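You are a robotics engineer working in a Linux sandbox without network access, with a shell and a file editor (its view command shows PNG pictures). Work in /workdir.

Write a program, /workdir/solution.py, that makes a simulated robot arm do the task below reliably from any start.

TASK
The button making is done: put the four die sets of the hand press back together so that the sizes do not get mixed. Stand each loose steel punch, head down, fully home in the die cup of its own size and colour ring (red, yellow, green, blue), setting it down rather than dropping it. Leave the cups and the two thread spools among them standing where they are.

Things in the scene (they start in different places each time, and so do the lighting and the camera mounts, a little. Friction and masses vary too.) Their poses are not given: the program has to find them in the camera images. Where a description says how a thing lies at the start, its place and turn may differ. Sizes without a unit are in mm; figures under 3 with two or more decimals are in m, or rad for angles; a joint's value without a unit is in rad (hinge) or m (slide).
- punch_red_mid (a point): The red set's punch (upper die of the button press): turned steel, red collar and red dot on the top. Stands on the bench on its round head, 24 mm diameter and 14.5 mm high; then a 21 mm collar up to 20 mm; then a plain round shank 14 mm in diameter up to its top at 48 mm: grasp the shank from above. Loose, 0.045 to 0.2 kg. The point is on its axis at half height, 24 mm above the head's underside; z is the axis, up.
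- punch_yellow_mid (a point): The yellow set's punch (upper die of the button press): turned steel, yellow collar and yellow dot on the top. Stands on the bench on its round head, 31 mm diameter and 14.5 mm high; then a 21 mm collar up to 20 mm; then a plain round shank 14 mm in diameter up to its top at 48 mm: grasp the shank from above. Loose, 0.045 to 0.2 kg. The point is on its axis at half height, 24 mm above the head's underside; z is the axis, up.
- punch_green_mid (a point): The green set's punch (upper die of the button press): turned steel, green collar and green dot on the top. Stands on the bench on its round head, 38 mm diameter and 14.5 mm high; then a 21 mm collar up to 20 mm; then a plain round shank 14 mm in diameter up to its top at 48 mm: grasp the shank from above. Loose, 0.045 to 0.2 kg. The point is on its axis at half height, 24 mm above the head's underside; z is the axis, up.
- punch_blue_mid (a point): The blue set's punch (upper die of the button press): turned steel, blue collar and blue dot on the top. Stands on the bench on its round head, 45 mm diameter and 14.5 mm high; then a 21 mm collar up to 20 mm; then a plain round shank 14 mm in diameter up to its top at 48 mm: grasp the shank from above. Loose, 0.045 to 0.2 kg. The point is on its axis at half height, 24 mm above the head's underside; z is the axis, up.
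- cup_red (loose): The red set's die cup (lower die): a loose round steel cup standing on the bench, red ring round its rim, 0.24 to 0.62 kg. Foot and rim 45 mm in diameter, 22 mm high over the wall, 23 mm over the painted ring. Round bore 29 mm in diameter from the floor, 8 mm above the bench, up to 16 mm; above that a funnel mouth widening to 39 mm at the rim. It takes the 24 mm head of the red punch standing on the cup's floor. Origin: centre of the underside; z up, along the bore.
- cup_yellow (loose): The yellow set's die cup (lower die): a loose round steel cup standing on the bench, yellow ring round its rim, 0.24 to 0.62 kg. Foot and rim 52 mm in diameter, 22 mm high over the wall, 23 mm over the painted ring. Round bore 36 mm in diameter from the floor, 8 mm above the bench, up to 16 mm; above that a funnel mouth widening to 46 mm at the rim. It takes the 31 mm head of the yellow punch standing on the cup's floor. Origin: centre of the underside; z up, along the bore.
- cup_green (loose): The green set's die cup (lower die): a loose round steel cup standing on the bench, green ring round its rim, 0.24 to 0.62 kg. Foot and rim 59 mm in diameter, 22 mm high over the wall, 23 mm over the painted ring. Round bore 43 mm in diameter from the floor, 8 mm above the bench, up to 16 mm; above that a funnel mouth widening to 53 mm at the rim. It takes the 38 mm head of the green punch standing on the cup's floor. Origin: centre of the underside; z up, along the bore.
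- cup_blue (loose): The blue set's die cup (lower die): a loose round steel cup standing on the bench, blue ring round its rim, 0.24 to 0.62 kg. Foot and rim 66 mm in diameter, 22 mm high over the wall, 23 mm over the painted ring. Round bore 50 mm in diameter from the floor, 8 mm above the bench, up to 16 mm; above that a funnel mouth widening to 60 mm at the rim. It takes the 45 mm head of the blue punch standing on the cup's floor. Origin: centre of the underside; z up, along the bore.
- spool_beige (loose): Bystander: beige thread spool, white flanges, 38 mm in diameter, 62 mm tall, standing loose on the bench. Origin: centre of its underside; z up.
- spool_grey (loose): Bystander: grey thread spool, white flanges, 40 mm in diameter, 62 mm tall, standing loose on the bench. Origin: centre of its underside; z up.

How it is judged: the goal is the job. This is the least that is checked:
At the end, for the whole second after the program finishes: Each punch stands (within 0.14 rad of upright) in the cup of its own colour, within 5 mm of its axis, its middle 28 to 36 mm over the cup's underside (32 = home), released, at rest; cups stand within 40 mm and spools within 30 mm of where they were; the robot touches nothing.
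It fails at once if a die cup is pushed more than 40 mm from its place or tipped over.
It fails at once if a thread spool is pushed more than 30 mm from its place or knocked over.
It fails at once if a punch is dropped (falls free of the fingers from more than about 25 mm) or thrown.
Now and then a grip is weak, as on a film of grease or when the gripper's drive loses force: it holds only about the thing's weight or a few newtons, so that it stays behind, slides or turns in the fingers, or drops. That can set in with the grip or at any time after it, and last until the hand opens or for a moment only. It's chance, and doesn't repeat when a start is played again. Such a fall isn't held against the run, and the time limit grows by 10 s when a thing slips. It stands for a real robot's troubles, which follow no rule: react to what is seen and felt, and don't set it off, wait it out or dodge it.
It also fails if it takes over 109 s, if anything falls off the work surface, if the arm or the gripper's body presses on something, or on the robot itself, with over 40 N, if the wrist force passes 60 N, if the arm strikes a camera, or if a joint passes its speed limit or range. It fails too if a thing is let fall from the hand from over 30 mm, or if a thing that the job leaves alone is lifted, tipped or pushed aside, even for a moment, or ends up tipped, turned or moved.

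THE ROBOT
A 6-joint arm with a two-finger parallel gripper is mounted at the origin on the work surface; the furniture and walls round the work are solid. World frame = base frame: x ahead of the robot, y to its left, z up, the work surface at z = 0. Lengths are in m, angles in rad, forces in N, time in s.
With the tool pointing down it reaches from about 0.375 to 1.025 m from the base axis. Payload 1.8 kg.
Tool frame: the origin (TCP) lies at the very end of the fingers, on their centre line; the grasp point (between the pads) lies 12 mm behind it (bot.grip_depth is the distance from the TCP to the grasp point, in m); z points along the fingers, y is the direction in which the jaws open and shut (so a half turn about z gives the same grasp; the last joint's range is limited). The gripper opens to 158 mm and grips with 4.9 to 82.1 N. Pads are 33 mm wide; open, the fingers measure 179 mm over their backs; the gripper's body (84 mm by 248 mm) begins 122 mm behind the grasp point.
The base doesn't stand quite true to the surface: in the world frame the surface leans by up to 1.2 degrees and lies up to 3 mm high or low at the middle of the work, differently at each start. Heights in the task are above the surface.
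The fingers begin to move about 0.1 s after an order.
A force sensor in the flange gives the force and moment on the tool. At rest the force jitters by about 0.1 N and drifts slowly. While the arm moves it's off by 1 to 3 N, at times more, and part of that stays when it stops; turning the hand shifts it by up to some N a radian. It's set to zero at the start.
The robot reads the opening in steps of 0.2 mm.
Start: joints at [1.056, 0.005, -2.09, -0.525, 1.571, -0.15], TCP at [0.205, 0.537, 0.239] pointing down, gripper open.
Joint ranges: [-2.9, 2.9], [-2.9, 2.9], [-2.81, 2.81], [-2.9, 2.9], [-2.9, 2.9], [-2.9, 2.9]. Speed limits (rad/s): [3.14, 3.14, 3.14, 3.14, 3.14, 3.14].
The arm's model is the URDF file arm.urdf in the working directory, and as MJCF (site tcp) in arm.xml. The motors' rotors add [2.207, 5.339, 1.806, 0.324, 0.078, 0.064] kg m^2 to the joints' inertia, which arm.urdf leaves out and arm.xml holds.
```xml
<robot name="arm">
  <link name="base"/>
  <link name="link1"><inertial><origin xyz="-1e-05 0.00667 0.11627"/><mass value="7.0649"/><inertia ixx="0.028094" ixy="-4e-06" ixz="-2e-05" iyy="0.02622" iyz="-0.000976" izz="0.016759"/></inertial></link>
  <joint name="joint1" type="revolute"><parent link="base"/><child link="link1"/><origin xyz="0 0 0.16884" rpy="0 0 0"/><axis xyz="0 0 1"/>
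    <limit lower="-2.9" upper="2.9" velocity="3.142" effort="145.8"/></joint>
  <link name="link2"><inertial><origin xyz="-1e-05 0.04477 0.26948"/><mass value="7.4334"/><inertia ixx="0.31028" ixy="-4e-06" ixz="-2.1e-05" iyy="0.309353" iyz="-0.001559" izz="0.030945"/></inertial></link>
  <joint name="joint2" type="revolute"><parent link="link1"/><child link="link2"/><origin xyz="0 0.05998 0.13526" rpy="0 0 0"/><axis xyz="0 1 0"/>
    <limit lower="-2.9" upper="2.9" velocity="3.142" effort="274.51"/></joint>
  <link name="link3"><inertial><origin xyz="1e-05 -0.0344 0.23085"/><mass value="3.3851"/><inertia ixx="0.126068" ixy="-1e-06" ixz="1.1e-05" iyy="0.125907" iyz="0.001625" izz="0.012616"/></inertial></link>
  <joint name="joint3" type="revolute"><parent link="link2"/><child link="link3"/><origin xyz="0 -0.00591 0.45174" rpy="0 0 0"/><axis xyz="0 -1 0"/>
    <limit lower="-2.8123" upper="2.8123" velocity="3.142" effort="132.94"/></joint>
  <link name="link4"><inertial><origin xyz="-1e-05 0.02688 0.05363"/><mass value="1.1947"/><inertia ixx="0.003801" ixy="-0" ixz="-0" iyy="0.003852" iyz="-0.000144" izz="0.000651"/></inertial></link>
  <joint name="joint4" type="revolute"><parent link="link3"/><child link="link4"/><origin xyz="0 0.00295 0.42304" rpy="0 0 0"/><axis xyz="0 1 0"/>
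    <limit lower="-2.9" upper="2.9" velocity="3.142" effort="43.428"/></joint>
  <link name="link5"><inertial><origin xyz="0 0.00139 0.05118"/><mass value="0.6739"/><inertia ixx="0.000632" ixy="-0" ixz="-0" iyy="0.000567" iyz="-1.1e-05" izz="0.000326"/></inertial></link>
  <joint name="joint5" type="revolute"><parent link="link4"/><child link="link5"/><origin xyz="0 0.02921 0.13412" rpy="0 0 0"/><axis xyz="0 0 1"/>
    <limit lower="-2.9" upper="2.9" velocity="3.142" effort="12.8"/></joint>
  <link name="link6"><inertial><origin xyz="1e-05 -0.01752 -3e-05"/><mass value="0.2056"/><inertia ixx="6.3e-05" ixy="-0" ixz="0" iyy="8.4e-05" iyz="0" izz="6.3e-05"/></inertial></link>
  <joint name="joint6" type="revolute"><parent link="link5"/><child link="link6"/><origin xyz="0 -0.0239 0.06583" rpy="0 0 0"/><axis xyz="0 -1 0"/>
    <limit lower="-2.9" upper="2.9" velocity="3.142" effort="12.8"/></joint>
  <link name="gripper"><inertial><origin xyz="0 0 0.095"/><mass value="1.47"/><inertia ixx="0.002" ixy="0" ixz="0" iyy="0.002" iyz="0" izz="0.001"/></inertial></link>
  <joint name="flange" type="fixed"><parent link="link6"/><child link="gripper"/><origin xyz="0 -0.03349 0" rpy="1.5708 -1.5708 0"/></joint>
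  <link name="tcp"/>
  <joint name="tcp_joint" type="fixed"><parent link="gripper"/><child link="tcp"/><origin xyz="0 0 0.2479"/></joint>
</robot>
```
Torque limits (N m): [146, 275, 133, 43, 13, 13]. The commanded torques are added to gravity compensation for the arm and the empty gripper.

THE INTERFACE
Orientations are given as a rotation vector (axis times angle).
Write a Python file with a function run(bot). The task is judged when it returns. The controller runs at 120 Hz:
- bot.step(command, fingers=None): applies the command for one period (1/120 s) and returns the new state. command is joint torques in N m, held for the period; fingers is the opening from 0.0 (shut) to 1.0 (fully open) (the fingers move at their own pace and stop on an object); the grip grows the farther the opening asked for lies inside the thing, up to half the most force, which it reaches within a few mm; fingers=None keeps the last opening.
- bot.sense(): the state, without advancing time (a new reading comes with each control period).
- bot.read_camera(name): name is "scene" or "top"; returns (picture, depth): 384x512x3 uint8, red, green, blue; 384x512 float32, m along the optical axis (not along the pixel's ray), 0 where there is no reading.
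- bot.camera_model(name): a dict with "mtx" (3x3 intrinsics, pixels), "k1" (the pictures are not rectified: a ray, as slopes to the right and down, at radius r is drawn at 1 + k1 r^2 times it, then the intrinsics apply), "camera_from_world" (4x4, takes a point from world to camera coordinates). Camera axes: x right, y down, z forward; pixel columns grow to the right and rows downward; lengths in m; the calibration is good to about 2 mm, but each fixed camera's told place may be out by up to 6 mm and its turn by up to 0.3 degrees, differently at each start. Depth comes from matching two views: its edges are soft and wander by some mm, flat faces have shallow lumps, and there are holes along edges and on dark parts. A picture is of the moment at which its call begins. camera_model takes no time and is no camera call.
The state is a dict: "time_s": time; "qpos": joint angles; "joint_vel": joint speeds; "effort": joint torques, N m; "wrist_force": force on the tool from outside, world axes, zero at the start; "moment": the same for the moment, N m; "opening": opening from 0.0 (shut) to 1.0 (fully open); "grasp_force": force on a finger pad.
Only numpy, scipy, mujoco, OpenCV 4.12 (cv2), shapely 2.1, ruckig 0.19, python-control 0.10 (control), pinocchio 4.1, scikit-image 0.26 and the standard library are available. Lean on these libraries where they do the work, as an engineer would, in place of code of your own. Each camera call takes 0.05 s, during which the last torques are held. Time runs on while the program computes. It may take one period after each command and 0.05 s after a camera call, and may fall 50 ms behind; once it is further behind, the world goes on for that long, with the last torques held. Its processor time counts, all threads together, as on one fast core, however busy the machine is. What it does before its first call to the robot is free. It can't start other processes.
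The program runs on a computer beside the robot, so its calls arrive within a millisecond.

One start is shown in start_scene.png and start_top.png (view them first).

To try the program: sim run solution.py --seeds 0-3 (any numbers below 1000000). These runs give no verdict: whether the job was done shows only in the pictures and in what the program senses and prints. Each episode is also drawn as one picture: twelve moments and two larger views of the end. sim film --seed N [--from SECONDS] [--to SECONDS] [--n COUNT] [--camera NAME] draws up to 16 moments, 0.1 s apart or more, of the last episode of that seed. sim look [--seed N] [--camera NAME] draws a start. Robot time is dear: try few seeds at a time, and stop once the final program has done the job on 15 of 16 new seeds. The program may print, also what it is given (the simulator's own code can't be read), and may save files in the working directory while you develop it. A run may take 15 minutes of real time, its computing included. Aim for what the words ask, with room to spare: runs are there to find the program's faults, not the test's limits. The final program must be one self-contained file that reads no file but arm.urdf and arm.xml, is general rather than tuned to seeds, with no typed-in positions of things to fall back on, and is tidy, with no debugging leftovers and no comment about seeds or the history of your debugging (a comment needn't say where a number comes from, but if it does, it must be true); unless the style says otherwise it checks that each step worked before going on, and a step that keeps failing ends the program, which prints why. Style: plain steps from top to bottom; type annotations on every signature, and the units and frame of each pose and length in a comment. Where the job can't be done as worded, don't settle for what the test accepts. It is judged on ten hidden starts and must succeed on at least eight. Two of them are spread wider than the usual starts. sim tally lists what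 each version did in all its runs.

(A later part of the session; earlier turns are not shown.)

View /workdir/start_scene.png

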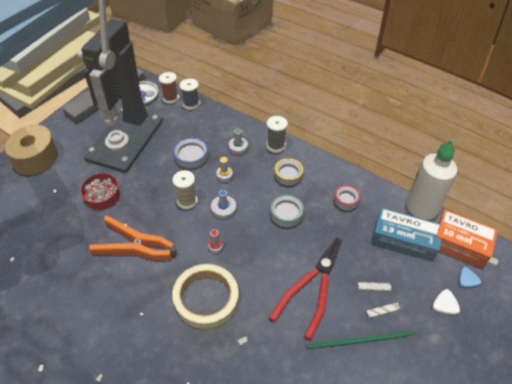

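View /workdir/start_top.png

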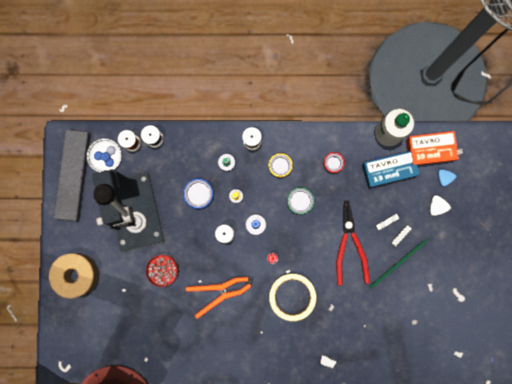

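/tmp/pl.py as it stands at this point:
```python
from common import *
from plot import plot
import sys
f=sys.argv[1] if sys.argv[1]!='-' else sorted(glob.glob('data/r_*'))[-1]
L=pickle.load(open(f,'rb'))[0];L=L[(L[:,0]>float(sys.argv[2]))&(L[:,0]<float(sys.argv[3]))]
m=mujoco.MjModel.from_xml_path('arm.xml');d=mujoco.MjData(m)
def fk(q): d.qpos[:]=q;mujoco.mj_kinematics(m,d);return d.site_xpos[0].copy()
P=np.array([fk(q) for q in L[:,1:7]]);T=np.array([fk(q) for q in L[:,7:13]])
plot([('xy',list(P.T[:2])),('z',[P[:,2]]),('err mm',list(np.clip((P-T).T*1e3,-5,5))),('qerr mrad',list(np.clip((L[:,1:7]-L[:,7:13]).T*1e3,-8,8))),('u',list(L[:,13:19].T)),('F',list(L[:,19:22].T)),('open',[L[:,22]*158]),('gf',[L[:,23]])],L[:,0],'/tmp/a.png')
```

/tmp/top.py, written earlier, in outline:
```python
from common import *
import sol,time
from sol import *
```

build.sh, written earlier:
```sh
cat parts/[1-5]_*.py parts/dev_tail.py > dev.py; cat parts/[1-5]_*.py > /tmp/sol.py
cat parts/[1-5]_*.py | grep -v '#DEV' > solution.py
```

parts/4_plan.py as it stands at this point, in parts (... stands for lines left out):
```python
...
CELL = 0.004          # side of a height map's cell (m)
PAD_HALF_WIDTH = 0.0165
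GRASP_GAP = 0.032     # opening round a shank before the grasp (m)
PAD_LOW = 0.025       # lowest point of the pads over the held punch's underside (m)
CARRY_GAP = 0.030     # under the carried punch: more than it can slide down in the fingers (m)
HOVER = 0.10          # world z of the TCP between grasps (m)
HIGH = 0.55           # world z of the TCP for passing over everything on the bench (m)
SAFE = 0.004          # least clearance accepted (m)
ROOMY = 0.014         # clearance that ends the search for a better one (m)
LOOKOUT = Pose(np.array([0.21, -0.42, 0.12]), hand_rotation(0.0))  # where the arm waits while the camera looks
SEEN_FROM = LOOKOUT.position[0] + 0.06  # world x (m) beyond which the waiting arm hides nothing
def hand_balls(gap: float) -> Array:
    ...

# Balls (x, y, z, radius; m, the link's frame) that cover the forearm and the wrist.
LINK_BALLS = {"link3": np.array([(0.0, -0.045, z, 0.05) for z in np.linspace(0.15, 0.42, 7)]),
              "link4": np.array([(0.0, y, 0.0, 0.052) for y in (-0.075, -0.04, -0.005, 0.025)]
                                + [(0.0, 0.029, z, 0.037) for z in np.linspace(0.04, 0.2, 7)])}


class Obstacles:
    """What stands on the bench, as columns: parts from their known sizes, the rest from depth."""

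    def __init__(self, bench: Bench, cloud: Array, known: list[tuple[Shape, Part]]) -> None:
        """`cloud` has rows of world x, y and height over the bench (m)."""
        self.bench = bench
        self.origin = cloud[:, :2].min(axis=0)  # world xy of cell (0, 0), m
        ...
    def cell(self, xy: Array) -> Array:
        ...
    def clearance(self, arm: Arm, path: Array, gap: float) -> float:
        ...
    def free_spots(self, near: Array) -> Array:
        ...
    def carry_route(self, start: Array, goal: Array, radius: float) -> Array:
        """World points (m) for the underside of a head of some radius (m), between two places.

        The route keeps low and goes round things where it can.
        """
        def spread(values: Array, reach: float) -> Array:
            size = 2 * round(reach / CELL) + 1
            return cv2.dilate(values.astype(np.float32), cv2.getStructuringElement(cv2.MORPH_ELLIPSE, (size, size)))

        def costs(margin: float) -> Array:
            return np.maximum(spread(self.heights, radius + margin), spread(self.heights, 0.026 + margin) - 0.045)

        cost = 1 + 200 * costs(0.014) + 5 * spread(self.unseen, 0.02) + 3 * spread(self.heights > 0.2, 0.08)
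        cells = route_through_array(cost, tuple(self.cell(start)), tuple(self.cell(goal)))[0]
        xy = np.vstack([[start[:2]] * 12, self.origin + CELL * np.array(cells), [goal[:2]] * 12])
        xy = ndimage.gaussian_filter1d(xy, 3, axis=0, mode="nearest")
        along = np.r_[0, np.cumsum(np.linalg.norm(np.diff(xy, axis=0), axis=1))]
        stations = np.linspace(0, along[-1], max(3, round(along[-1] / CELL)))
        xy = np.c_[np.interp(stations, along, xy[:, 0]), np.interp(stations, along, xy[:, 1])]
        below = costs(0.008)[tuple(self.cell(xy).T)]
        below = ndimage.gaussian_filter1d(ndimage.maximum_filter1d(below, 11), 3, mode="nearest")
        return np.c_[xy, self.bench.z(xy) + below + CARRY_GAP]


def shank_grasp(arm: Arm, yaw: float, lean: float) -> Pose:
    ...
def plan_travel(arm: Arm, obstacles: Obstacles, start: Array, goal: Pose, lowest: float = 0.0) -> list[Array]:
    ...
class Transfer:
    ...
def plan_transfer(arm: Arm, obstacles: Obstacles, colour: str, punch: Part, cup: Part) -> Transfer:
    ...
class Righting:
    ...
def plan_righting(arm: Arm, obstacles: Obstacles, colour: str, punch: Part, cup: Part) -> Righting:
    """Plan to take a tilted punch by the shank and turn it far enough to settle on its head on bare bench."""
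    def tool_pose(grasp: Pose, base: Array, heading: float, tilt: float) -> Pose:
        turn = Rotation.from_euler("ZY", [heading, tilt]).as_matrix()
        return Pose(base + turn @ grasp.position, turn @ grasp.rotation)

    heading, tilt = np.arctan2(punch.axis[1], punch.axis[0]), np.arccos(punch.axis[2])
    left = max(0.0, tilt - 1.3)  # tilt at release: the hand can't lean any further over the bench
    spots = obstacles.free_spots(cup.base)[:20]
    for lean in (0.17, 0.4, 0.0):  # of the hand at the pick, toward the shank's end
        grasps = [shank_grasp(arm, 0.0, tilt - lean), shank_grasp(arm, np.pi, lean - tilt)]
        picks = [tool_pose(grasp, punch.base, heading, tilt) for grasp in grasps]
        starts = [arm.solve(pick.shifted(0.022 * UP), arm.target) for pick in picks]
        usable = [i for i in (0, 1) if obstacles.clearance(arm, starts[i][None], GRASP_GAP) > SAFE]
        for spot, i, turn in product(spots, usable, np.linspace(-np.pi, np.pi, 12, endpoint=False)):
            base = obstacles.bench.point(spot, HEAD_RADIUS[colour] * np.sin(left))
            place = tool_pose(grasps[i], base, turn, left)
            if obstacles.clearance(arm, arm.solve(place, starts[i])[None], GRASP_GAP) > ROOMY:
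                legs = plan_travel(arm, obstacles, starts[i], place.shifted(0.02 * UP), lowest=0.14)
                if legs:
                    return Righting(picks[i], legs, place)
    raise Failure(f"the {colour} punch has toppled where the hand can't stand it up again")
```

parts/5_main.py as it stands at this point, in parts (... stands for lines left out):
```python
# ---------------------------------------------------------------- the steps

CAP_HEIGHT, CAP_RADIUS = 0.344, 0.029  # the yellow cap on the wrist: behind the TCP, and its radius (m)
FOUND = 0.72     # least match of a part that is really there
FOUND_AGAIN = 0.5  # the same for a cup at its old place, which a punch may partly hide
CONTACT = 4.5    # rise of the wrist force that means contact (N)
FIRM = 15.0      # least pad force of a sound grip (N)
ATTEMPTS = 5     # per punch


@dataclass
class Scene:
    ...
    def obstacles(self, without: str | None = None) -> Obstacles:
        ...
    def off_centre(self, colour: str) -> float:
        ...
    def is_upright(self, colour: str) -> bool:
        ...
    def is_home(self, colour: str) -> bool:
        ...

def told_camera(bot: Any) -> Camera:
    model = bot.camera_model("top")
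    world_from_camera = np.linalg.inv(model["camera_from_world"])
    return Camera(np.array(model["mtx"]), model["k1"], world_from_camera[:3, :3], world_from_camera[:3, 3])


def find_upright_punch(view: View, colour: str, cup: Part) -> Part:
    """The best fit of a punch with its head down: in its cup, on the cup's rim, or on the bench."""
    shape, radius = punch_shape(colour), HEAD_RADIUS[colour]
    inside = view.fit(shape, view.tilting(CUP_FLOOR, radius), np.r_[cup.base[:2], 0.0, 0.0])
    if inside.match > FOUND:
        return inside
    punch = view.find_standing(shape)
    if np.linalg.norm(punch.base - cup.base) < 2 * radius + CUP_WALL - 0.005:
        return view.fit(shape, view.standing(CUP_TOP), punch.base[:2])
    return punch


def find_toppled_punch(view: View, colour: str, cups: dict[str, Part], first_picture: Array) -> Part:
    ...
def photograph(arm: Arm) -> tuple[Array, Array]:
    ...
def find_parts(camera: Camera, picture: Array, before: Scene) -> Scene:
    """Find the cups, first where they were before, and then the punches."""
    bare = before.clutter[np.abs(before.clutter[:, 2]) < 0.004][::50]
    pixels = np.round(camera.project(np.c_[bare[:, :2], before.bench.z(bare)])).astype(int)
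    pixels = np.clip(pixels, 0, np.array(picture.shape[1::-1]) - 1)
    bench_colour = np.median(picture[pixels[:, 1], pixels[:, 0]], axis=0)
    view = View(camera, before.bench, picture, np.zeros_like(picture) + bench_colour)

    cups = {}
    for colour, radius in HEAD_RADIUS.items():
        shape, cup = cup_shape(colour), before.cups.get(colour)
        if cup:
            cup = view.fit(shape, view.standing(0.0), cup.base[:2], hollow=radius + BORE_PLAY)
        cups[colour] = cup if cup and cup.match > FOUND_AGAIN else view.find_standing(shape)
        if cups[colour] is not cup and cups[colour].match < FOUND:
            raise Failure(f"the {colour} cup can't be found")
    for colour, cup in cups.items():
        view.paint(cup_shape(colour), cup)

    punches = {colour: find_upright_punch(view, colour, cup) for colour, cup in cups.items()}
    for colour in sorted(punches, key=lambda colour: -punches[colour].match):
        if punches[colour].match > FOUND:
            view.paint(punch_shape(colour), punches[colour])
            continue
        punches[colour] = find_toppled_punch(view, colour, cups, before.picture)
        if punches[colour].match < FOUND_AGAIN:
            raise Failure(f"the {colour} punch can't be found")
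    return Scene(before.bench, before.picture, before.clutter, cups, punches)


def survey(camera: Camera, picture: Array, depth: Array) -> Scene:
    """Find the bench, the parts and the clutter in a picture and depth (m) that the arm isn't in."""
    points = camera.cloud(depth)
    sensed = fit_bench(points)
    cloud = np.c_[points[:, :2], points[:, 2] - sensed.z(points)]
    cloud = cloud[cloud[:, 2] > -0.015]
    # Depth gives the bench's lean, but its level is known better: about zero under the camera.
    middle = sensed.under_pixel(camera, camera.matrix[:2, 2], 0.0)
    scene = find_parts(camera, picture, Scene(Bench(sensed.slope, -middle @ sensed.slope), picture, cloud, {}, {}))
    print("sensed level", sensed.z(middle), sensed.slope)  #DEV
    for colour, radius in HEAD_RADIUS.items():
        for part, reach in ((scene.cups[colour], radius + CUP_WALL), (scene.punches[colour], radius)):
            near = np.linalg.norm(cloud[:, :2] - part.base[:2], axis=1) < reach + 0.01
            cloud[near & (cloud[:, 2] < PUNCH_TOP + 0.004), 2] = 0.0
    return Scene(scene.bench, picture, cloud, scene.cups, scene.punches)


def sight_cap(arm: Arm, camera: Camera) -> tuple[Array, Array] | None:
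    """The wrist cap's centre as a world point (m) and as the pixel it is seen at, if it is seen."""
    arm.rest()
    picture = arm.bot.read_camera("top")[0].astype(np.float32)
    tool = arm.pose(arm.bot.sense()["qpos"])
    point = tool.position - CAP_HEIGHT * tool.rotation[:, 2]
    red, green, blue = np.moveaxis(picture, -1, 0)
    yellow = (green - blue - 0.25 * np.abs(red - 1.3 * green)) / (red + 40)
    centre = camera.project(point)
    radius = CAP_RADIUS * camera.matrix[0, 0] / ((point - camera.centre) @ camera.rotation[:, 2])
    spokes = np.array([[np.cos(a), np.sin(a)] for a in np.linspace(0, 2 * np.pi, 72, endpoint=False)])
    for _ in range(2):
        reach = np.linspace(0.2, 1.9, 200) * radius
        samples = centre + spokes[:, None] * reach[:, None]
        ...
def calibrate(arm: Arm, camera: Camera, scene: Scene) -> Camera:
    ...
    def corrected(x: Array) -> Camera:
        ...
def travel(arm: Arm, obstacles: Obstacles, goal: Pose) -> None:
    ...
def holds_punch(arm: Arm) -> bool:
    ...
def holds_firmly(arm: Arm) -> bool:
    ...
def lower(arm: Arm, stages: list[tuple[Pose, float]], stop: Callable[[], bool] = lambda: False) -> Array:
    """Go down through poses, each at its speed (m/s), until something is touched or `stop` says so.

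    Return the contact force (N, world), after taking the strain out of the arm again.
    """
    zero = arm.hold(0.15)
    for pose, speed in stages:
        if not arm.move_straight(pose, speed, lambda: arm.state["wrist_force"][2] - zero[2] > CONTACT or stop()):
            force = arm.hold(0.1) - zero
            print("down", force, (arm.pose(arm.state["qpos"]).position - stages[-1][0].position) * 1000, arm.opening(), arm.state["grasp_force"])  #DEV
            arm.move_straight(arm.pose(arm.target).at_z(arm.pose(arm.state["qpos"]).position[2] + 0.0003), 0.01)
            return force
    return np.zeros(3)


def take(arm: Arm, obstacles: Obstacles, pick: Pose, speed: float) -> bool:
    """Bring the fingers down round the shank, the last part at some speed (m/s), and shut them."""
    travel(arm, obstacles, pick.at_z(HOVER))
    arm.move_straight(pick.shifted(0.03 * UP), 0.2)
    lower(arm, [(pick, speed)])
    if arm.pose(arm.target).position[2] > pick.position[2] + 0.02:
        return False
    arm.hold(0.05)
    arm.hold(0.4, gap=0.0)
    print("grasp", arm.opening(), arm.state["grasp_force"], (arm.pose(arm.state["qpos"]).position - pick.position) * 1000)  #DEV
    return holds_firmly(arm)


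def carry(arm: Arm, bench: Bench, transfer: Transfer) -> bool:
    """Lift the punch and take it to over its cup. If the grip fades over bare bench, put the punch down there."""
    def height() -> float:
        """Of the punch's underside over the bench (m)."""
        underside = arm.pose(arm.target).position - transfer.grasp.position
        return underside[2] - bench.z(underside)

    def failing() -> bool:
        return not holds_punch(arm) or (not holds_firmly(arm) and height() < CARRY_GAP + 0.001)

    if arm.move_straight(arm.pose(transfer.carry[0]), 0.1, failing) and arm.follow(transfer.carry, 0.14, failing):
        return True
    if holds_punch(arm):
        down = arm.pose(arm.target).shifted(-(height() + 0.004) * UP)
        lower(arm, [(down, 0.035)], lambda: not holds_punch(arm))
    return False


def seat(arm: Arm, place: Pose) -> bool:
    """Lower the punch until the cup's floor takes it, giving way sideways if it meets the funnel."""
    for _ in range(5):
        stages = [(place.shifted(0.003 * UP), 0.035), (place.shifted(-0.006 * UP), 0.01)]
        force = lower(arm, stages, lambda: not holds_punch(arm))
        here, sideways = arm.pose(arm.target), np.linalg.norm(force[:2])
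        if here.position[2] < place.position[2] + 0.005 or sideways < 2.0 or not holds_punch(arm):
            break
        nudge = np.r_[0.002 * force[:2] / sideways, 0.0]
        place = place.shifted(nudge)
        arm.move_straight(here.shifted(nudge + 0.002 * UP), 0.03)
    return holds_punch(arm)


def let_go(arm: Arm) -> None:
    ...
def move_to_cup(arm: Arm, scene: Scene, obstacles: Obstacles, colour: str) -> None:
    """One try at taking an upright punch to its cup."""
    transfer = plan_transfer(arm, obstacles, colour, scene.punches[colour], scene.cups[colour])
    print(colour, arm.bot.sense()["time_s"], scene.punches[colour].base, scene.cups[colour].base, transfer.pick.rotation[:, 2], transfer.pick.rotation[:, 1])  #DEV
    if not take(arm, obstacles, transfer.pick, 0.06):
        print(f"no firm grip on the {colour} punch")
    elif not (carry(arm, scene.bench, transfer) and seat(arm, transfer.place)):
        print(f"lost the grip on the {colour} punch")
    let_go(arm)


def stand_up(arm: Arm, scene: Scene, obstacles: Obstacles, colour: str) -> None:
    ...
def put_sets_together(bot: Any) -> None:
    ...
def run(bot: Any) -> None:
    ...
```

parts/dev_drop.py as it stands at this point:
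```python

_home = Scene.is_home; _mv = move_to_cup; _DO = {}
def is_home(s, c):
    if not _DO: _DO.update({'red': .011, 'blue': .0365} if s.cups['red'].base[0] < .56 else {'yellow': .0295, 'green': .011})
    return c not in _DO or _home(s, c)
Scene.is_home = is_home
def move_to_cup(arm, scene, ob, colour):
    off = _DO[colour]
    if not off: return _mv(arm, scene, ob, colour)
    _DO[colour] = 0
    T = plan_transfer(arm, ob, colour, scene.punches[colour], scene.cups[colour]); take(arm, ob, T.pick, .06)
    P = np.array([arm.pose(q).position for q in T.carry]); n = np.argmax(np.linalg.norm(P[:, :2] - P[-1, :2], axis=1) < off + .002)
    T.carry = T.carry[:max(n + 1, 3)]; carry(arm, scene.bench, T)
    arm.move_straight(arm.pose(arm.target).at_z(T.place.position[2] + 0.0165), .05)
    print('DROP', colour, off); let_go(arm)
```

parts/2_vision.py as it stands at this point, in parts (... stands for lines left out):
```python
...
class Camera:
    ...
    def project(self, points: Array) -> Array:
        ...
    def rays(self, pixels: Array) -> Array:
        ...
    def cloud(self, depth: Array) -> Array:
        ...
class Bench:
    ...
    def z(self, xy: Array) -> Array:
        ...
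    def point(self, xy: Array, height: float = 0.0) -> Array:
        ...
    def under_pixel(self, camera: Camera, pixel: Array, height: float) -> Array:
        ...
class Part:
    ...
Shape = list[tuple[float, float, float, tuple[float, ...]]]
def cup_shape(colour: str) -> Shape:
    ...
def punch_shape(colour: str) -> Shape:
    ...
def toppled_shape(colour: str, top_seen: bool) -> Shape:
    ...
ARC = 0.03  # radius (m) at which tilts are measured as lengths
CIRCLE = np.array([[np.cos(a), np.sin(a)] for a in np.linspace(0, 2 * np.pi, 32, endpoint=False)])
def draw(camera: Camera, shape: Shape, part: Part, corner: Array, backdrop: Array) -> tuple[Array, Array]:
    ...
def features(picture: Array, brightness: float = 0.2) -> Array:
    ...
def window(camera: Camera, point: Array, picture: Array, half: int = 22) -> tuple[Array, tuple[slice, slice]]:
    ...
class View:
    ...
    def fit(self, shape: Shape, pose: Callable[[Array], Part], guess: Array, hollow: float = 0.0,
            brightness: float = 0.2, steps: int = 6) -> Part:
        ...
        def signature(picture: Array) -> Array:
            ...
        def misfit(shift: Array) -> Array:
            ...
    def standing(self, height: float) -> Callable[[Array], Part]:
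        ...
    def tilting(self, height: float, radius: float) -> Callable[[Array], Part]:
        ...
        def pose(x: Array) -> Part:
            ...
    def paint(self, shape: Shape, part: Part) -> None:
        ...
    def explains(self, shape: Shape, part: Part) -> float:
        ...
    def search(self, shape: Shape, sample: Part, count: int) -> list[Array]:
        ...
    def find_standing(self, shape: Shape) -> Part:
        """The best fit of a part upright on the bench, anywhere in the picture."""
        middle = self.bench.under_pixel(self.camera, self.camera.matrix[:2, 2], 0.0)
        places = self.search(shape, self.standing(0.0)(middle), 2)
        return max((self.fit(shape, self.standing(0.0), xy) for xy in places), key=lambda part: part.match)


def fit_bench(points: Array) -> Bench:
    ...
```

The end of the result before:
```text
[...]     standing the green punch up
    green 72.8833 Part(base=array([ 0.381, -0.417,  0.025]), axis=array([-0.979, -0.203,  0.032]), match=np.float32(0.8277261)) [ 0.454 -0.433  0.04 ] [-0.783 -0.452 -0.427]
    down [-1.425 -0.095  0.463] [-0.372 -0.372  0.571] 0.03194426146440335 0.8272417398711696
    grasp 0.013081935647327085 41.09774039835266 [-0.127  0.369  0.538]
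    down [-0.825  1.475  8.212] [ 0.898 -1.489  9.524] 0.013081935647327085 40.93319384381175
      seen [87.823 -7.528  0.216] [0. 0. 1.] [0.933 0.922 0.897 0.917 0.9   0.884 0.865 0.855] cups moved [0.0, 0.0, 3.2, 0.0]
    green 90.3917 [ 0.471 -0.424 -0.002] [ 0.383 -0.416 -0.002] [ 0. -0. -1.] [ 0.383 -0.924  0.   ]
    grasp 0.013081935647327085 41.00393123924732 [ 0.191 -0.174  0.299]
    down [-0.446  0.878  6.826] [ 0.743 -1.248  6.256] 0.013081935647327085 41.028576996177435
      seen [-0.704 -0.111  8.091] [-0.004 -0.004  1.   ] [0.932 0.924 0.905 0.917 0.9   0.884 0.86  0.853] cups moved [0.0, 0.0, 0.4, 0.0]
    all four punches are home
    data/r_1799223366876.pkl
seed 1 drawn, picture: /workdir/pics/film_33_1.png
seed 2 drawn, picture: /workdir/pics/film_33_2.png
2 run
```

```bash
cd /workdir; python3 - <<'E'
s=open('parts/4_plan.py').read()
s=s.replace('''    for lean in (0.17, 0.4, 0.0):  # of the hand at the pick, toward the shank's end
        grasps = [shank_grasp(arm, 0.0, tilt - lean), shank_grasp(arm, np.pi, lean - tilt)]
''','''    # At the pick the hand leans toward the shank's end and, if it must, rolls about the shank.
    for roll, lean in product((0.0, 0.2, -0.2, 0.4, -0.4), (0.17, 0.4, 0.0, 0.7)):
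        grasps = [shank_grasp(arm, roll, tilt - lean), shank_grasp(arm, roll + np.pi, lean - tilt)]
''').replace("pick.shifted(0.022 * UP)","pick.shifted(0.025 * UP)")
a=s.index("        def spread(");b=s.index("        cost = 1 +")
s=s[:a]+'''        def below(margin: float) -> Array:
            """Height (m) to be cleared by the head, or by the fingers above it."""
            return np.maximum(spread(self.heights, radius + margin), spread(self.heights, 0.026 + margin) - 0.045)

'''+s[b:]
s=s.replace("costs(0.014)","below(0.014)").replace('''        below = costs(0.008)[tuple(self.cell(xy).T)]
        below = ndimage.gaussian_filter1d(ndimage.maximum_filter1d(below, 11), 3, mode="nearest")
        return np.c_[xy, self.bench.z(xy) + below + CARRY_GAP]''','''        profile = below(0.008)[tuple(self.cell(xy).T)]
        profile = ndimage.gaussian_filter1d(ndimage.maximum_filter1d(profile, 11), 3, mode="nearest")
        return np.c_[xy, self.bench.z(xy) + profile + CARRY_GAP]''')
s=s.replace('''class Obstacles:''','''def spread(grid: Array, reach: float) -> Array:
    """The greatest value within some reach (m) of each cell."""
    size = 2 * round(reach / CELL) + 1
    return cv2.dilate(grid.astype(np.float32), cv2.getStructuringElement(cv2.MORPH_ELLIPSE, (size, size)))


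class Obstacles:''')
s=s.replace("max(3, round(along[-1] / CELL))","max(9, round(along[-1] / CELL))")
open('parts/4_plan.py','w').write(s)
s=open('parts/5_main.py').read()
a=s.index("def carry(");b=s.index("def seat(")
s=s[:a]+'''def carry(arm: Arm, obstacles: Obstacles, transfer: Transfer, radius: float) -> bool:
    """Lift a punch with a head of some radius (m) and take it to over its cup.

    If the grip fades over bare bench, put the punch down there and return False.
    """
    bare = spread(obstacles.heights, radius + 0.012) == 0

    def underside() -> Array:
        return arm.pose(arm.target).position - transfer.grasp.position

    def failing() -> bool:
        return not holds_punch(arm) or (not holds_firmly(arm) and bare[tuple(obstacles.cell(underside()))])

    if arm.move_straight(arm.pose(transfer.carry[0]), 0.1, failing) and arm.follow(transfer.carry, 0.14, failing):
        return True
    if holds_punch(arm):
        down = transfer.grasp.shifted(obstacles.bench.point(underside(), -0.004))
        lower(arm, [(down, 0.035)], lambda: not holds_punch(arm))
    return False


'''+s[b:]
s=s.replace("carry(arm, scene.bench, transfer)","carry(arm, obstacles, transfer, HEAD_RADIUS[colour])")
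s=s.replace("- stages[-1][0].position) * 1000","- stages[-1][0].position) * 1000, arm.state['time_s']")
open('parts/5_main.py','w').write(s)
s=open('parts/dev_drop.py').read().replace("carry(arm, scene.bench, T)","carry(arm, ob, T, HEAD_RADIUS[colour])");open('parts/dev_drop.py','w').write(s)
E
sh build.sh; OMP_NUM_THREADS=1 python3 /tmp/wide.py | grep -v sensed | head -8; cat dev.py parts/dev_drop.py > drop.py; sim run drop.py --seeds 1 | grep -v -e "cap \[" -e sensed;  sim run dev.py --seeds 20,100-102 | grep -v -e "cap \[" -e sensed
```

```text
red 0 [ 0.3939 -0.1621  0.016 ] [ 0.6453  0.7497 -0.1468] the red punch has toppled where the hand can't stand it up again 0.023453397000000042
79 80 0.02100772755696205 0.045505029999999946
0.62  6. 6. 4. 4. 2. 2. 2. 2. 2. 0. 0. 0. 0. 0. 0. 0. 0. 0. 0. 0. 0. 0. 0.
0.59  X  X  6. 4. 4. 4. 2. 2. 2. 0. 0. 0. 0. 0. 0. 0. 0. 0. 0. 0. 0. 0. 0.
0.56  X  X  4. 4. 4. 2. 2. 2. 0. 0. 0. 0. 4. 4. 0. 0. 0. 0. 0. 0. 0. 0. 0.
0.53  6. 6. 4. 4. 2. 2. 0. 0. 0. 0. 6. 4. 4. 4. 6. 4. 0. 0. 0. 0. 0. 0. 4.
0.50  4. 4. 4. 2. 2. 2. 0. 0. 0. 0. 4. 2. X  X  4. 6. 0. 0. 0. 0. 0. 0. 4.
0.47  X  4. 2. 2. 2. 0. 0. 0. 0. 0. 2. 4. 2. 4. 6. 4. 0. 0. 0. 0. 0. 0. 0.
seed 1: ran (104.38 s, 4.11 s of it while the program computed)
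  peaks (forces smoothed over 0.04 s; joint_speed as a share of its limit): {'wrist_N': 17.06, 'joint_speed': 0.51}
  printed:
    calib [-3.482 -2.067 -0.627  1.859 -2.592  3.015] [-0.029  0.021  0.127 -0.106 -0.158 -0.049  0.098  0.105]
    grasp 0.013081935647327085 40.87786154821515 [ 0.097 -0.018  0.159]
    DROP red 0.011
      seen [-9.838 -2.429 19.213] [0.849 0.36  0.386] [0.862 0.936 0.939 0.936 0.854 0.913 0.903 0.911] cups moved [0.0, 0.1, 0.0, 0.0]
    standing the red punch up
    red 22.4 Part(base=array([ 0.478, -0.202,  0.019]), axis=array([0.849, 0.36 , 0.386]), match=np.float32(0.86194456)) [ 0.328 -0.181  0.034] [ 0.228  0.396 -0.89 ]
    grasp 0.012929820116544213 40.56814827024937 [-0.077  0.187 -0.063]
    down [-1.139  0.684  7.669] [ 1.823 -0.814 13.019] 32.425 0.012929820116544213 40.59699788689613
      seen [-158.87    13.542    2.327] [0. 0. 1.] [0.965 0.936 0.937 0.935 0.938 0.912 0.901 0.911] cups moved [0.1, 0.0, 0.0, 0.0]
    red 36.4917 [ 0.329 -0.186  0.002] [ 0.487 -0.199 -0.001] [ 0.076  0.184 -0.98 ] [ 0.924 -0.383  0.   ]
    grasp 0.013081935647327085 40.958038084208965 [ 0.139 -0.175  0.13 ]
    down [-0.046 -0.081  3.062] [ 0.776 -0.281  5.788] 45.25 0.013081935647327085 40.96607465296984
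      seen [0.606 0.019 8.042] [-0.001  0.004  1.   ] [0.978 0.935 0.937 0.936 0.939 0.913 0.901 0.911] cups moved [0.0, 0.0, 0.0, 0.0]
    grasp 0.013081935647327085 41.034679440781474 [ 0.031 -0.11   0.13 ]
    DROP blue 0.0365
      seen [-61.278 -28.704  27.363] [-0.875 -0.257 -0.41 ] [0.978 0.936 0.938 0.823 0.937 0.912 0.9   0.91 ] cups moved [0.0, 0.0, 0.0, 0.0]
    standing the blue punch up
    blue 60.625 Part(base=array([ 0.502, -0.449,  0.026]), axis=array([-0.875, -0.257, -0.41 ]), match=np.float32(0.82253087)) [ 0.367 -0.371  0.039] [-0.783 -0.452 -0.427]
    down [ 0.696 -2.127  7.465] [ 1.718 -2.285 14.679] 65.45 0.03209637699518622 4.15878240019083
    grasp 0.008518469723840892 38.72004324257432 [ 0.216  1.682 14.413]
      seen [-57.987 -21.322  27.186] [-0.841 -0.382 -0.383] [0.978 0.935 0.938 0.857 0.937 0.912 0.901 0.911] cups moved [0.0, 0.0, 0.0, 0.0]
    standing the blue punch up
    blue 72.0417 Part(base=array([ 0.505, -0.442,  0.025]), axis=array([-0.841, -0.382, -0.383]), match=np.float32(0.8565659)) [ 0.368 -0.37   0.04 ] [-0.783 -0.452 -0.427]
    down [-5.02   4.829 10.932] [ 0.23  -0.172  3.092] 77.275 0.03209637699518622 5.9545946979210385
    grasp 0.013234051178109957 42.80159252950803 [0.784 0.409 3.286]
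    down [-1.113  2.119  8.89 ] [ 0.673 -1.357  9.2  ] 83.7083 0.013234051178109957 40.95657113772063
      seen [-162.226   66.897    2.377] [0. 0. 1.] [0.978 0.936 0.939 0.938 0.937 0.912 0.903 0.912] cups moved [0.0, 0.0, 0.0, 0.0]
    blue 89.6667 [ 0.401 -0.353  0.001] [ 0.563 -0.42  -0.002] [ 0. -0. -1.] [ 0.383 -0.924  0.   ]
    grasp 0.013081935647327085 41.03187281638384 [ 0.102 -0.112  0.162]
    down [-0.104  0.621  6.509] [ 1.026 -0.939  5.87 ] 98.9083 0.013081935647327085 41.04223581030965
      seen [ 0.605 -0.835  8.572] [-0.014  0.022  1.   ] [0.979 0.935 0.938 0.938 0.937 0.91  0.899 0.91 ] cups moved [0.0, 0.0, 0.0, 0.0]
    all four punches are home
    data/r_1799223520357.pkl
seed 1 drawn, picture: /workdir/pics/film_34_1.png
1 run
seed 20: ran (63.24 s, 1.82 s of it while the program computed)
  peaks (forces smoothed over 0.04 s; joint_speed as a share of its limit): {'wrist_N': 12.48, 'joint_speed': 0.51}
  printed:
    calib [ 4.342 -2.158 -0.83  -0.461  1.155 -1.752] [ 0.046  0.031  0.093 -0.111 -0.101  0.034 -0.082  0.024]
    red 9.425 [ 0.336 -0.286 -0.002] [ 0.419 -0.245 -0.001] [-0.  0. -1.] [-0.924  0.383  0.   ]
    grasp 0.013081935647327085 41.049048230051994 [ 0.162 -0.147  0.158]
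    down [-0.045  0.203  6.833] [ 1.3   -0.976  5.82 ] 17.425 0.013081935647327085 41.05097443331033
      seen [0.495 0.334 8.283] [-0.017  0.016  1.   ] [0.958 0.948 0.887 0.909 0.891 0.828 0.841 0.828] cups moved [0.2, 0.1, 0.1, 0.2]
    yellow 22.575 [ 0.339 -0.391 -0.001] [ 0.507 -0.299  0.   ] [ 0. -0. -1.] [ 0.383 -0.924  0.   ]
    grasp 0.013081935647327085 41.0506802983582 [ 0.128 -0.089  0.144]
    down [-1.425  0.773  8.824] [ 1.459 -1.07   5.502] 31.3083 0.013081935647327085 41.05265855323523
      seen [1.234 1.084 8.384] [-0.024 -0.003  1.   ] [0.959 0.931 0.887 0.909 0.889 0.84  0.836 0.828] cups moved [0.0, 0.3, 0.0, 0.0]
    green 35.5417 [ 0.483 -0.412  0.001] [ 0.554 -0.227  0.   ] [ 0. -0. -1.] [ 0.383 -0.924  0.   ]
    grasp 0.013081935647327085 41.04957852512598 [ 0.012 -0.115  0.165]
    down [-0.02   0.632  7.165] [ 1.317 -0.725  5.647] 44.925 0.013081935647327085 41.057047275826335
      seen [0.848 0.842 8.439] [-0.021  0.009  1.   ] [0.959 0.93  0.874 0.909 0.891 0.841 0.826 0.827] cups moved [0.0, 0.0, 0.2, 0.0]
    blue 49.2167 [ 0.419 -0.377  0.   ] [ 0.579 -0.349  0.002] [ 0. -0. -1.] [ 0.383 -0.924  0.   ]
    grasp 0.013081935647327085 41.05201067402959 [ 0.157 -0.179  0.274]
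    down [-0.301  0.763  6.803] [ 1.239 -0.867  5.756] 57.825 0.013081935647327085 41.06250571087003
      seen [1.036 0.206 8.7  ] [-0.025  0.018  1.   ] [0.959 0.929 0.874 0.903 0.891 0.839 0.827 0.834] cups moved [0.0, 0.0, 0.0, 0.2]
    all four punches are home
    data/r_1799223601547.pkl
seed 100: ran (63.54 s, 1.84 s of it while the program computed)
  peaks (forces smoothed over 0.04 s; joint_speed as a share of its limit): {'wrist_N': 10.72, 'joint_speed': 0.51}
  printed:
    calib [ 3.071 -2.497 -1.215 -0.478  4.833  0.678] [-0.004  0.042  0.132 -0.2   -0.256  0.02   0.102  0.103]
    red 9.7083 [ 0.37  -0.257  0.001] [ 0.589 -0.375 -0.001] [-0. -0. -1.] [-0.924 -0.383  0.   ]
    grasp 0.013081935647327085 40.86272394284606 [ 0.178 -0.038  0.115]
    down [-0.928  0.403  7.655] [ 1.245 -1.139  6.287] 19.4167 0.013081935647327085 40.86768535897136
      seen [0.976 0.231 8.199] [-0.017 -0.003  1.   ] [0.951 0.936 0.897 0.879 0.953 0.936 0.889 0.887] cups moved [0.1, 0.0, 0.1, 0.0]
    yellow 24.1333 [ 0.371 -0.405  0.001] [ 0.419 -0.151  0.001] [ 0. -0. -1.] [ 0.924 -0.383  0.   ]
    grasp 0.013081935647327085 40.95738776028156 [ 0.096 -0.049  0.125]
    down [0.076 0.358 3.116] [ 0.8   -0.429  5.808] 33.7083 0.013081935647327085 40.9589752368629
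      seen [0.205 1.032 8.245] [ 0.003 -0.016  1.   ] [0.952 0.888 0.898 0.88  0.953 0.932 0.888 0.888] cups moved [0.0, 0.0, 0.0, 0.0]
    green 37.7833 [ 0.513 -0.363 -0.001] [ 0.493 -0.454 -0.   ] [ 0. -0. -1.] [ 0.383 -0.924  0.   ]
    grasp 0.013081935647327085 41.028900537639856 [ 0.088 -0.042  0.185]
    down [-0.272 -0.162  1.485] [ 0.308 -0.5    6.278] 45.95 0.013081935647327085 41.027881940826774
      seen [-0.197 -0.802  8.289] [-0.001  0.015  1.   ] [0.952 0.886 0.921 0.878 0.952 0.931 0.881 0.888] cups moved [0.0, 0.0, 0.0, 0.0]
    blue 49.875 [ 0.486 -0.294 -0.   ] [ 0.521 -0.218 -0.001] [ 0. -0. -1.] [ 0.707 -0.707  0.   ]
    grasp 0.013081935647327085 41.020790711045265 [ 0.099 -0.11   0.19 ]
    down [-0.797  0.68   8.605] [ 1.362 -0.752  6.06 ] 58.15 0.013081935647327085 41.03885566815734
      seen [0.755 0.135 8.495] [-0.019 -0.011  1.   ] [0.952 0.886 0.919 0.897 0.95  0.93  0.878 0.878] cups moved [0.0, 0.0, 0.0, 0.1]
    all four punches are home
    data/r_1799223602223.pkl
seed 101: ran (72.22 s, 2.23 s of it while the program computed)
  peaks (forces smoothed over 0.04 s; joint_speed as a share of its limit): {'wrist_N': 13.88, 'joint_speed': 0.51}
  printed:
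    calib [ 2.383  0.993 -1.195  1.137 -2.394  2.713] [ 0.042 -0.025  0.008 -0.15  -0.123  0.021  0.05   0.164]
    red 9.5833 [ 0.369 -0.387 -0.002] [ 0.389 -0.194 -0.003] [-0. -0. -1.] [-1. -0.  0.]
    grasp 0.013081935647327085 41.03230068460107 [ 0.026 -0.098  0.121]
      seen [1.562 0.676 8.303] [-0.023 -0.001  1.   ] [0.982 0.899 0.913 0.88  0.894 0.904 0.879 0.88 ] cups moved [0.0, 0.1, 0.0, 0.1]
    yellow 23.1333 [ 0.405 -0.452 -0.001] [ 0.494 -0.304  0.   ] [ 0. -0. -1.] [ 0.707 -0.707  0.   ]
    grasp 0.013081935647327085 41.04152815416455 [ 0.025 -0.047  0.143]
    down [0.383 0.294 6.78 ] [ 1.122 -0.958  5.574] 32.2667 0.013081935647327085 41.04459985624999
      seen [1.413 0.531 8.766] [-0.047 -0.007  0.999] [0.981 0.895 0.914 0.879 0.895 0.902 0.88  0.881] cups moved [0.0, 0.0, 0.0, 0.0]
    green 36.4333 [ 0.568 -0.23   0.001] [ 0.497 -0.446  0.001] [ 0. -0. -1.] [ 0.707 -0.707  0.   ]
    grasp 0.013538282239675703 12.837487757205963 [ 0.053 -0.002  0.132]
    no firm grip on the green punch
      seen [ 70.977 215.86    0.065] [0. 0. 1.] [0.981 0.902 0.918 0.879 0.893 0.902 0.877 0.878] cups moved [0.0, 0.0, 0.0, 0.0]
    green 43.8583 [ 0.568 -0.231  0.002] [ 0.497 -0.446  0.001] [ 0. -0. -1.] [ 0.707 -0.707  0.   ]
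    grasp 0.013081935647327085 41.05089521035552 [ 0.208 -0.011  0.244]
    down [-0.344 -0.074  6.928] [ 0.955 -1.262  6.569] 53.2417 0.013081935647327085 41.06015813536942
      seen [ 1.13  -1.329  8.943] [-0.038  0.029  0.999] [0.981 0.896 0.911 0.879 0.893 0.901 0.878 0.877] cups moved [0.0, 0.0, 0.0, 0.0]
    blue 57.3417 [ 0.565 -0.362  0.002] [ 0.354 -0.298 -0.003] [ 0. -0. -1.] [ 0.707 -0.707  0.   ]
    grasp 0.013081935647327085 41.05064428411424 [ 0.18  -0.02   0.236]
    down [-1.746  2.095 10.406] [ 0.979 -1.3    6.609] 67.2 0.013081935647327085 41.06907698325813
      seen [ 0.246 -0.025  8.468] [-0.019 -0.008  1.   ] [0.98  0.9   0.909 0.909 0.892 0.9   0.88  0.879] cups moved [0.0, 0.0, 0.0, 0.4]
    all four punches are home
    data/r_1799223602068.pkl
seed 102: ran (66.32 s, 1.9 s of it while the program computed)
  peaks (forces smoothed over 0.04 s; joint_speed as a share of its limit): {'wrist_N': 11.18, 'joint_speed': 0.51}
  printed:
    calib [-2.261  1.071 -3.279 -3.515 -0.601 -2.708] [-0.025  0.02   0.343 -0.178 -0.374 -0.119  0.082  0.273]
    red 9.725 [ 0.523 -0.174  0.001] [ 0.432 -0.365 -0.001] [ 0.     0.199 -0.98 ] [ 1. -0.  0.]
    grasp 0.013081935647327085 40.89970160275698 [ 0.101 -0.021  0.116]
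    down [-0.103  0.229  3.012] [ 0.477 -0.509  6.214] 19.75 0.013081935647327085 40.912866443395615
      seen [0.476 0.215 8.24 ] [-0.018 -0.008  1.   ] [0.959 0.951 0.936 0.923 0.93  0.919 0.908 0.931] cups moved [0.1, 0.0, 0.1, 0.0]
    yellow 23.9417 [ 0.337 -0.301 -0.   ] [ 0.565 -0.345 -0.   ] [ 0. -0. -1.] [ 0.707 -0.707  0.   ]
    grasp 0.013081935647327085 40.91381488367915 [ 0.063 -0.069  0.079]
    down [0.361 0.209 2.172] [ 0.505 -0.364  5.625] 33.0333 0.013081935647327085 40.91495146974921
      seen [ 0.648 -1.106  8.464] [-0.031 -0.002  1.   ] [0.961 0.921 0.937 0.923 0.929 0.918 0.906 0.931] cups moved [0.0, 0.0, 0.0, 0.0]
    green 37.2167 [ 0.455 -0.433 -0.002] [ 0.453 -0.159  0.001] [-0. -0. -1.] [-0.707 -0.707  0.   ]
    grasp 0.013081935647327085 41.04947978630662 [ 0.106 -0.115  0.243]
    down [-0.798  0.354  7.679] [ 1.362 -0.779  6.131] 47.15 0.013081935647327085 41.056868601590395
      seen [0.617 1.229 8.551] [-0.009 -0.027  1.   ] [0.962 0.921 0.901 0.923 0.929 0.918 0.906 0.93 ] cups moved [0.0, 0.0, 0.0, 0.0]
    blue 51.5917 [ 0.409 -0.23   0.001] [ 0.532 -0.451 -0.002] [ 0. -0. -1.] [ 0.707 -0.707  0.   ]
    grasp 0.013081935647327085 41.037552086636424 [ 0.166 -0.09   0.144]
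    down [-1.721  1.737  8.679] [ 0.873 -0.994  5.831] 60.9917 0.013081935647327085 41.08511125668883
      seen [ 0.812 -1.414  8.611] [-0.026  0.009  1.   ] [0.962 0.919 0.902 0.941 0.929 0.917 0.903 0.927] cups moved [0.0, 0.0, 0.0, 0.0]
    all four punches are home
    data/r_1799223602280.pkl
seed 20 drawn, picture: /workdir/pics/film_38_20.png
seed 100 drawn, picture: /workdir/pics/film_38_100.png
seed 101 drawn, picture: /workdir/pics/film_38_101.png
seed 102 drawn, picture: /workdir/pics/film_38_102.png
4 run
```

```bash
cd /workdir; python3 - <<'E'
s=open('parts/4_plan.py').read()
s=s.replace('''        grasps = [shank_grasp(arm, roll, tilt - lean), shank_grasp(arm, roll + np.pi, lean - tilt)]
''','''        grasps = [shank_grasp(arm, roll, tilt - lean).shifted(overhang * UP),
                  shank_grasp(arm, roll + np.pi, lean - tilt).shifted(overhang * UP)]
''').replace('''    spots = obstacles.free_spots''','''    overhang = HEAD_RADIUS[colour] * max(0.0, -punch.axis[2])  # of the head over a shank that points down (m)
    spots = obstacles.free_spots''')
open('parts/4_plan.py','w').write(s)
s=open('parts/2_vision.py').read().replace("self.standing(0.0)(middle), 2)","self.standing(0.0)(middle), 3)");open('parts/2_vision.py','w').write(s)
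s=open('parts/5_main.py').read()
s=s.replace('''FOUND = 0.72     # least match of a part that is really there
FOUND_AGAIN = 0.5  # the same for a cup at its old place, which a punch may partly hide''','''SURE = 0.72      # match above which no other reading of the picture is tried
LIKELY = 0.55    # least match accepted''')
s=s.replace("inside.match > FOUND","inside.match > SURE")
a=s.index("    cups = {}\n");b=s.index("def survey")
s=s[:a]+'''    cups = {}
    for colour, radius in HEAD_RADIUS.items():
        shape, fits = cup_shape(colour), []
        if before.cups:
            fits.append(view.fit(shape, view.standing(0.0), before.cups[colour].base[:2], hollow=radius + BORE_PLAY))
        if not fits or fits[0].match < SURE:
            fits.append(view.find_standing(shape))
        cups[colour] = best_of(fits, f"the {colour} cup")
    for colour, cup in cups.items():
        view.paint(cup_shape(colour), cup)

    punches = {colour: find_upright_punch(view, colour, cup) for colour, cup in cups.items()}
    for colour, punch in sorted(punches.items(), key=lambda item: -item[1].match):
        if punch.match > SURE:
            view.paint(punch_shape(colour), punch)
        else:
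            toppled = [find_toppled_punch(view, colour, cups, before.picture)] if before.punches else []
            punches[colour] = best_of([punch, *toppled], f"the {colour} punch")
    return Scene(before.bench, before.picture, before.clutter, cups, punches)


'''+s[b:]
s=s.replace('''def find_upright_punch''','''def best_of(fits: list[Part], name: str) -> Part:
    best = max(fits, key=lambda part: part.match)
    if best.match < LIKELY:
        raise Failure(f"{name} can't be found")
    return best


def find_upright_punch''')
s=s.replace('''        return view.fit(shape, view.standing(CUP_TOP), punch.base[:2])
    return punch
''','''        punch = view.fit(shape, view.standing(CUP_TOP), punch.base[:2])
    return max(inside, punch, key=lambda part: part.match)
''')
a=s.index("    zero = arm.hold(0.15)\n    for pose");b=s.index("def take(")
s=s[:a]+'''    zero = arm.hold(0.15)

    def halt() -> bool:
        return arm.state["wrist_force"][2] - zero[2] > CONTACT or stop()

    for pose, speed in stages:
        for blips_left in (2, 1, 0):
            if arm.move_straight(pose, speed, halt):
                break
            force = arm.hold(0.1) - zero
            print("down", force, (arm.pose(arm.state["qpos"]).position - stages[-1][0].position) * 1000, arm.state['time_s'], arm.opening(), arm.state["grasp_force"])  #DEV
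            if force[2] > CONTACT / 2 or stop() or not blips_left:  # a blip doesn't last once the arm stands still
                arm.move_straight(arm.pose(arm.target).at_z(arm.pose(arm.state["qpos"]).position[2] + 0.0003), 0.01)
                return force
    return np.zeros(3)


'''+s[b:]
s=s.replace('''        if here.position[2] < place.position[2] + 0.005 or sideways < 2.0 or not holds_punch(arm):
            break
''','''        on_funnel = here.position[2] > place.position[2] + 0.005 and sideways > max(1.5, 0.35 * force[2])
        if not (on_funnel and holds_punch(arm)):
            break
''')
open('parts/5_main.py','w').write(s)
E
sh build.sh; python3 /tmp/pl.py data/r_1799223602068.pkl 12 21
cat > /tmp/shadow.py <<'E'
from top import *
rng=np.random.default_rng(1);bad=n=0;E=[];Mn=[]
yy,xx=np.indices((384,512))
for f in sorted(glob.glob('data/r_17992236*.pkl'))+['data/r_1799222843516.pkl']:
  for k in (1,3,-1):
    cam,pic,bef,_=load(f,k);ref=find_parts(cam,pic,bef)
    for _ in range(5):
        a=rng.uniform(0,6.28);ph=(xx*np.cos(a)+yy*np.sin(a))/rng.uniform(8,20)+rng.uniform(0,6.28)
        sh=cv2.GaussianBlur((np.sin(ph)>0).astype(np.float32),(0,0),.8)[...,None];p2=pic*(1-.55*sh)*rng.uniform(.93,1.07,3).astype(np.float32);n+=1
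        try: sc=find_parts(cam,p2,bef)
        except Failure as e: print(e);bad+=1;continue
        e=[np.linalg.norm((a.base+.02*a.axis-b.base-.02*b.axis)[:2])*1e3 for A,B in ((sc.cups,ref.cups),(sc.punches,ref.punches)) for a,b in zip(A.values(),B.values())];E.append(max(e))
        Mn.append([p.match for p in [*sc.cups.values(),*sc.punches.values()]])
        if max(e)>2 or any(sc.is_home(c)!=ref.is_home(c) for c in PAINT): bad+=1;print(np.round(e,1),np.round(Mn[-1],2),[round(float(np.arccos(p.axis[2])),2) for p in sc.punches.values()])
print(bad,n,np.percentile(E,[50,90,100]),np.min(Mn,0))
E
OMP_NUM_THREADS=1 python3 /tmp/shadow.py
```

View /tmp/a.png

```text
0 75 [0.4877 0.6622 1.2557] [0.8246 0.7579 0.619  0.6811 0.9    0.7951 0.6681 0.6976]
```

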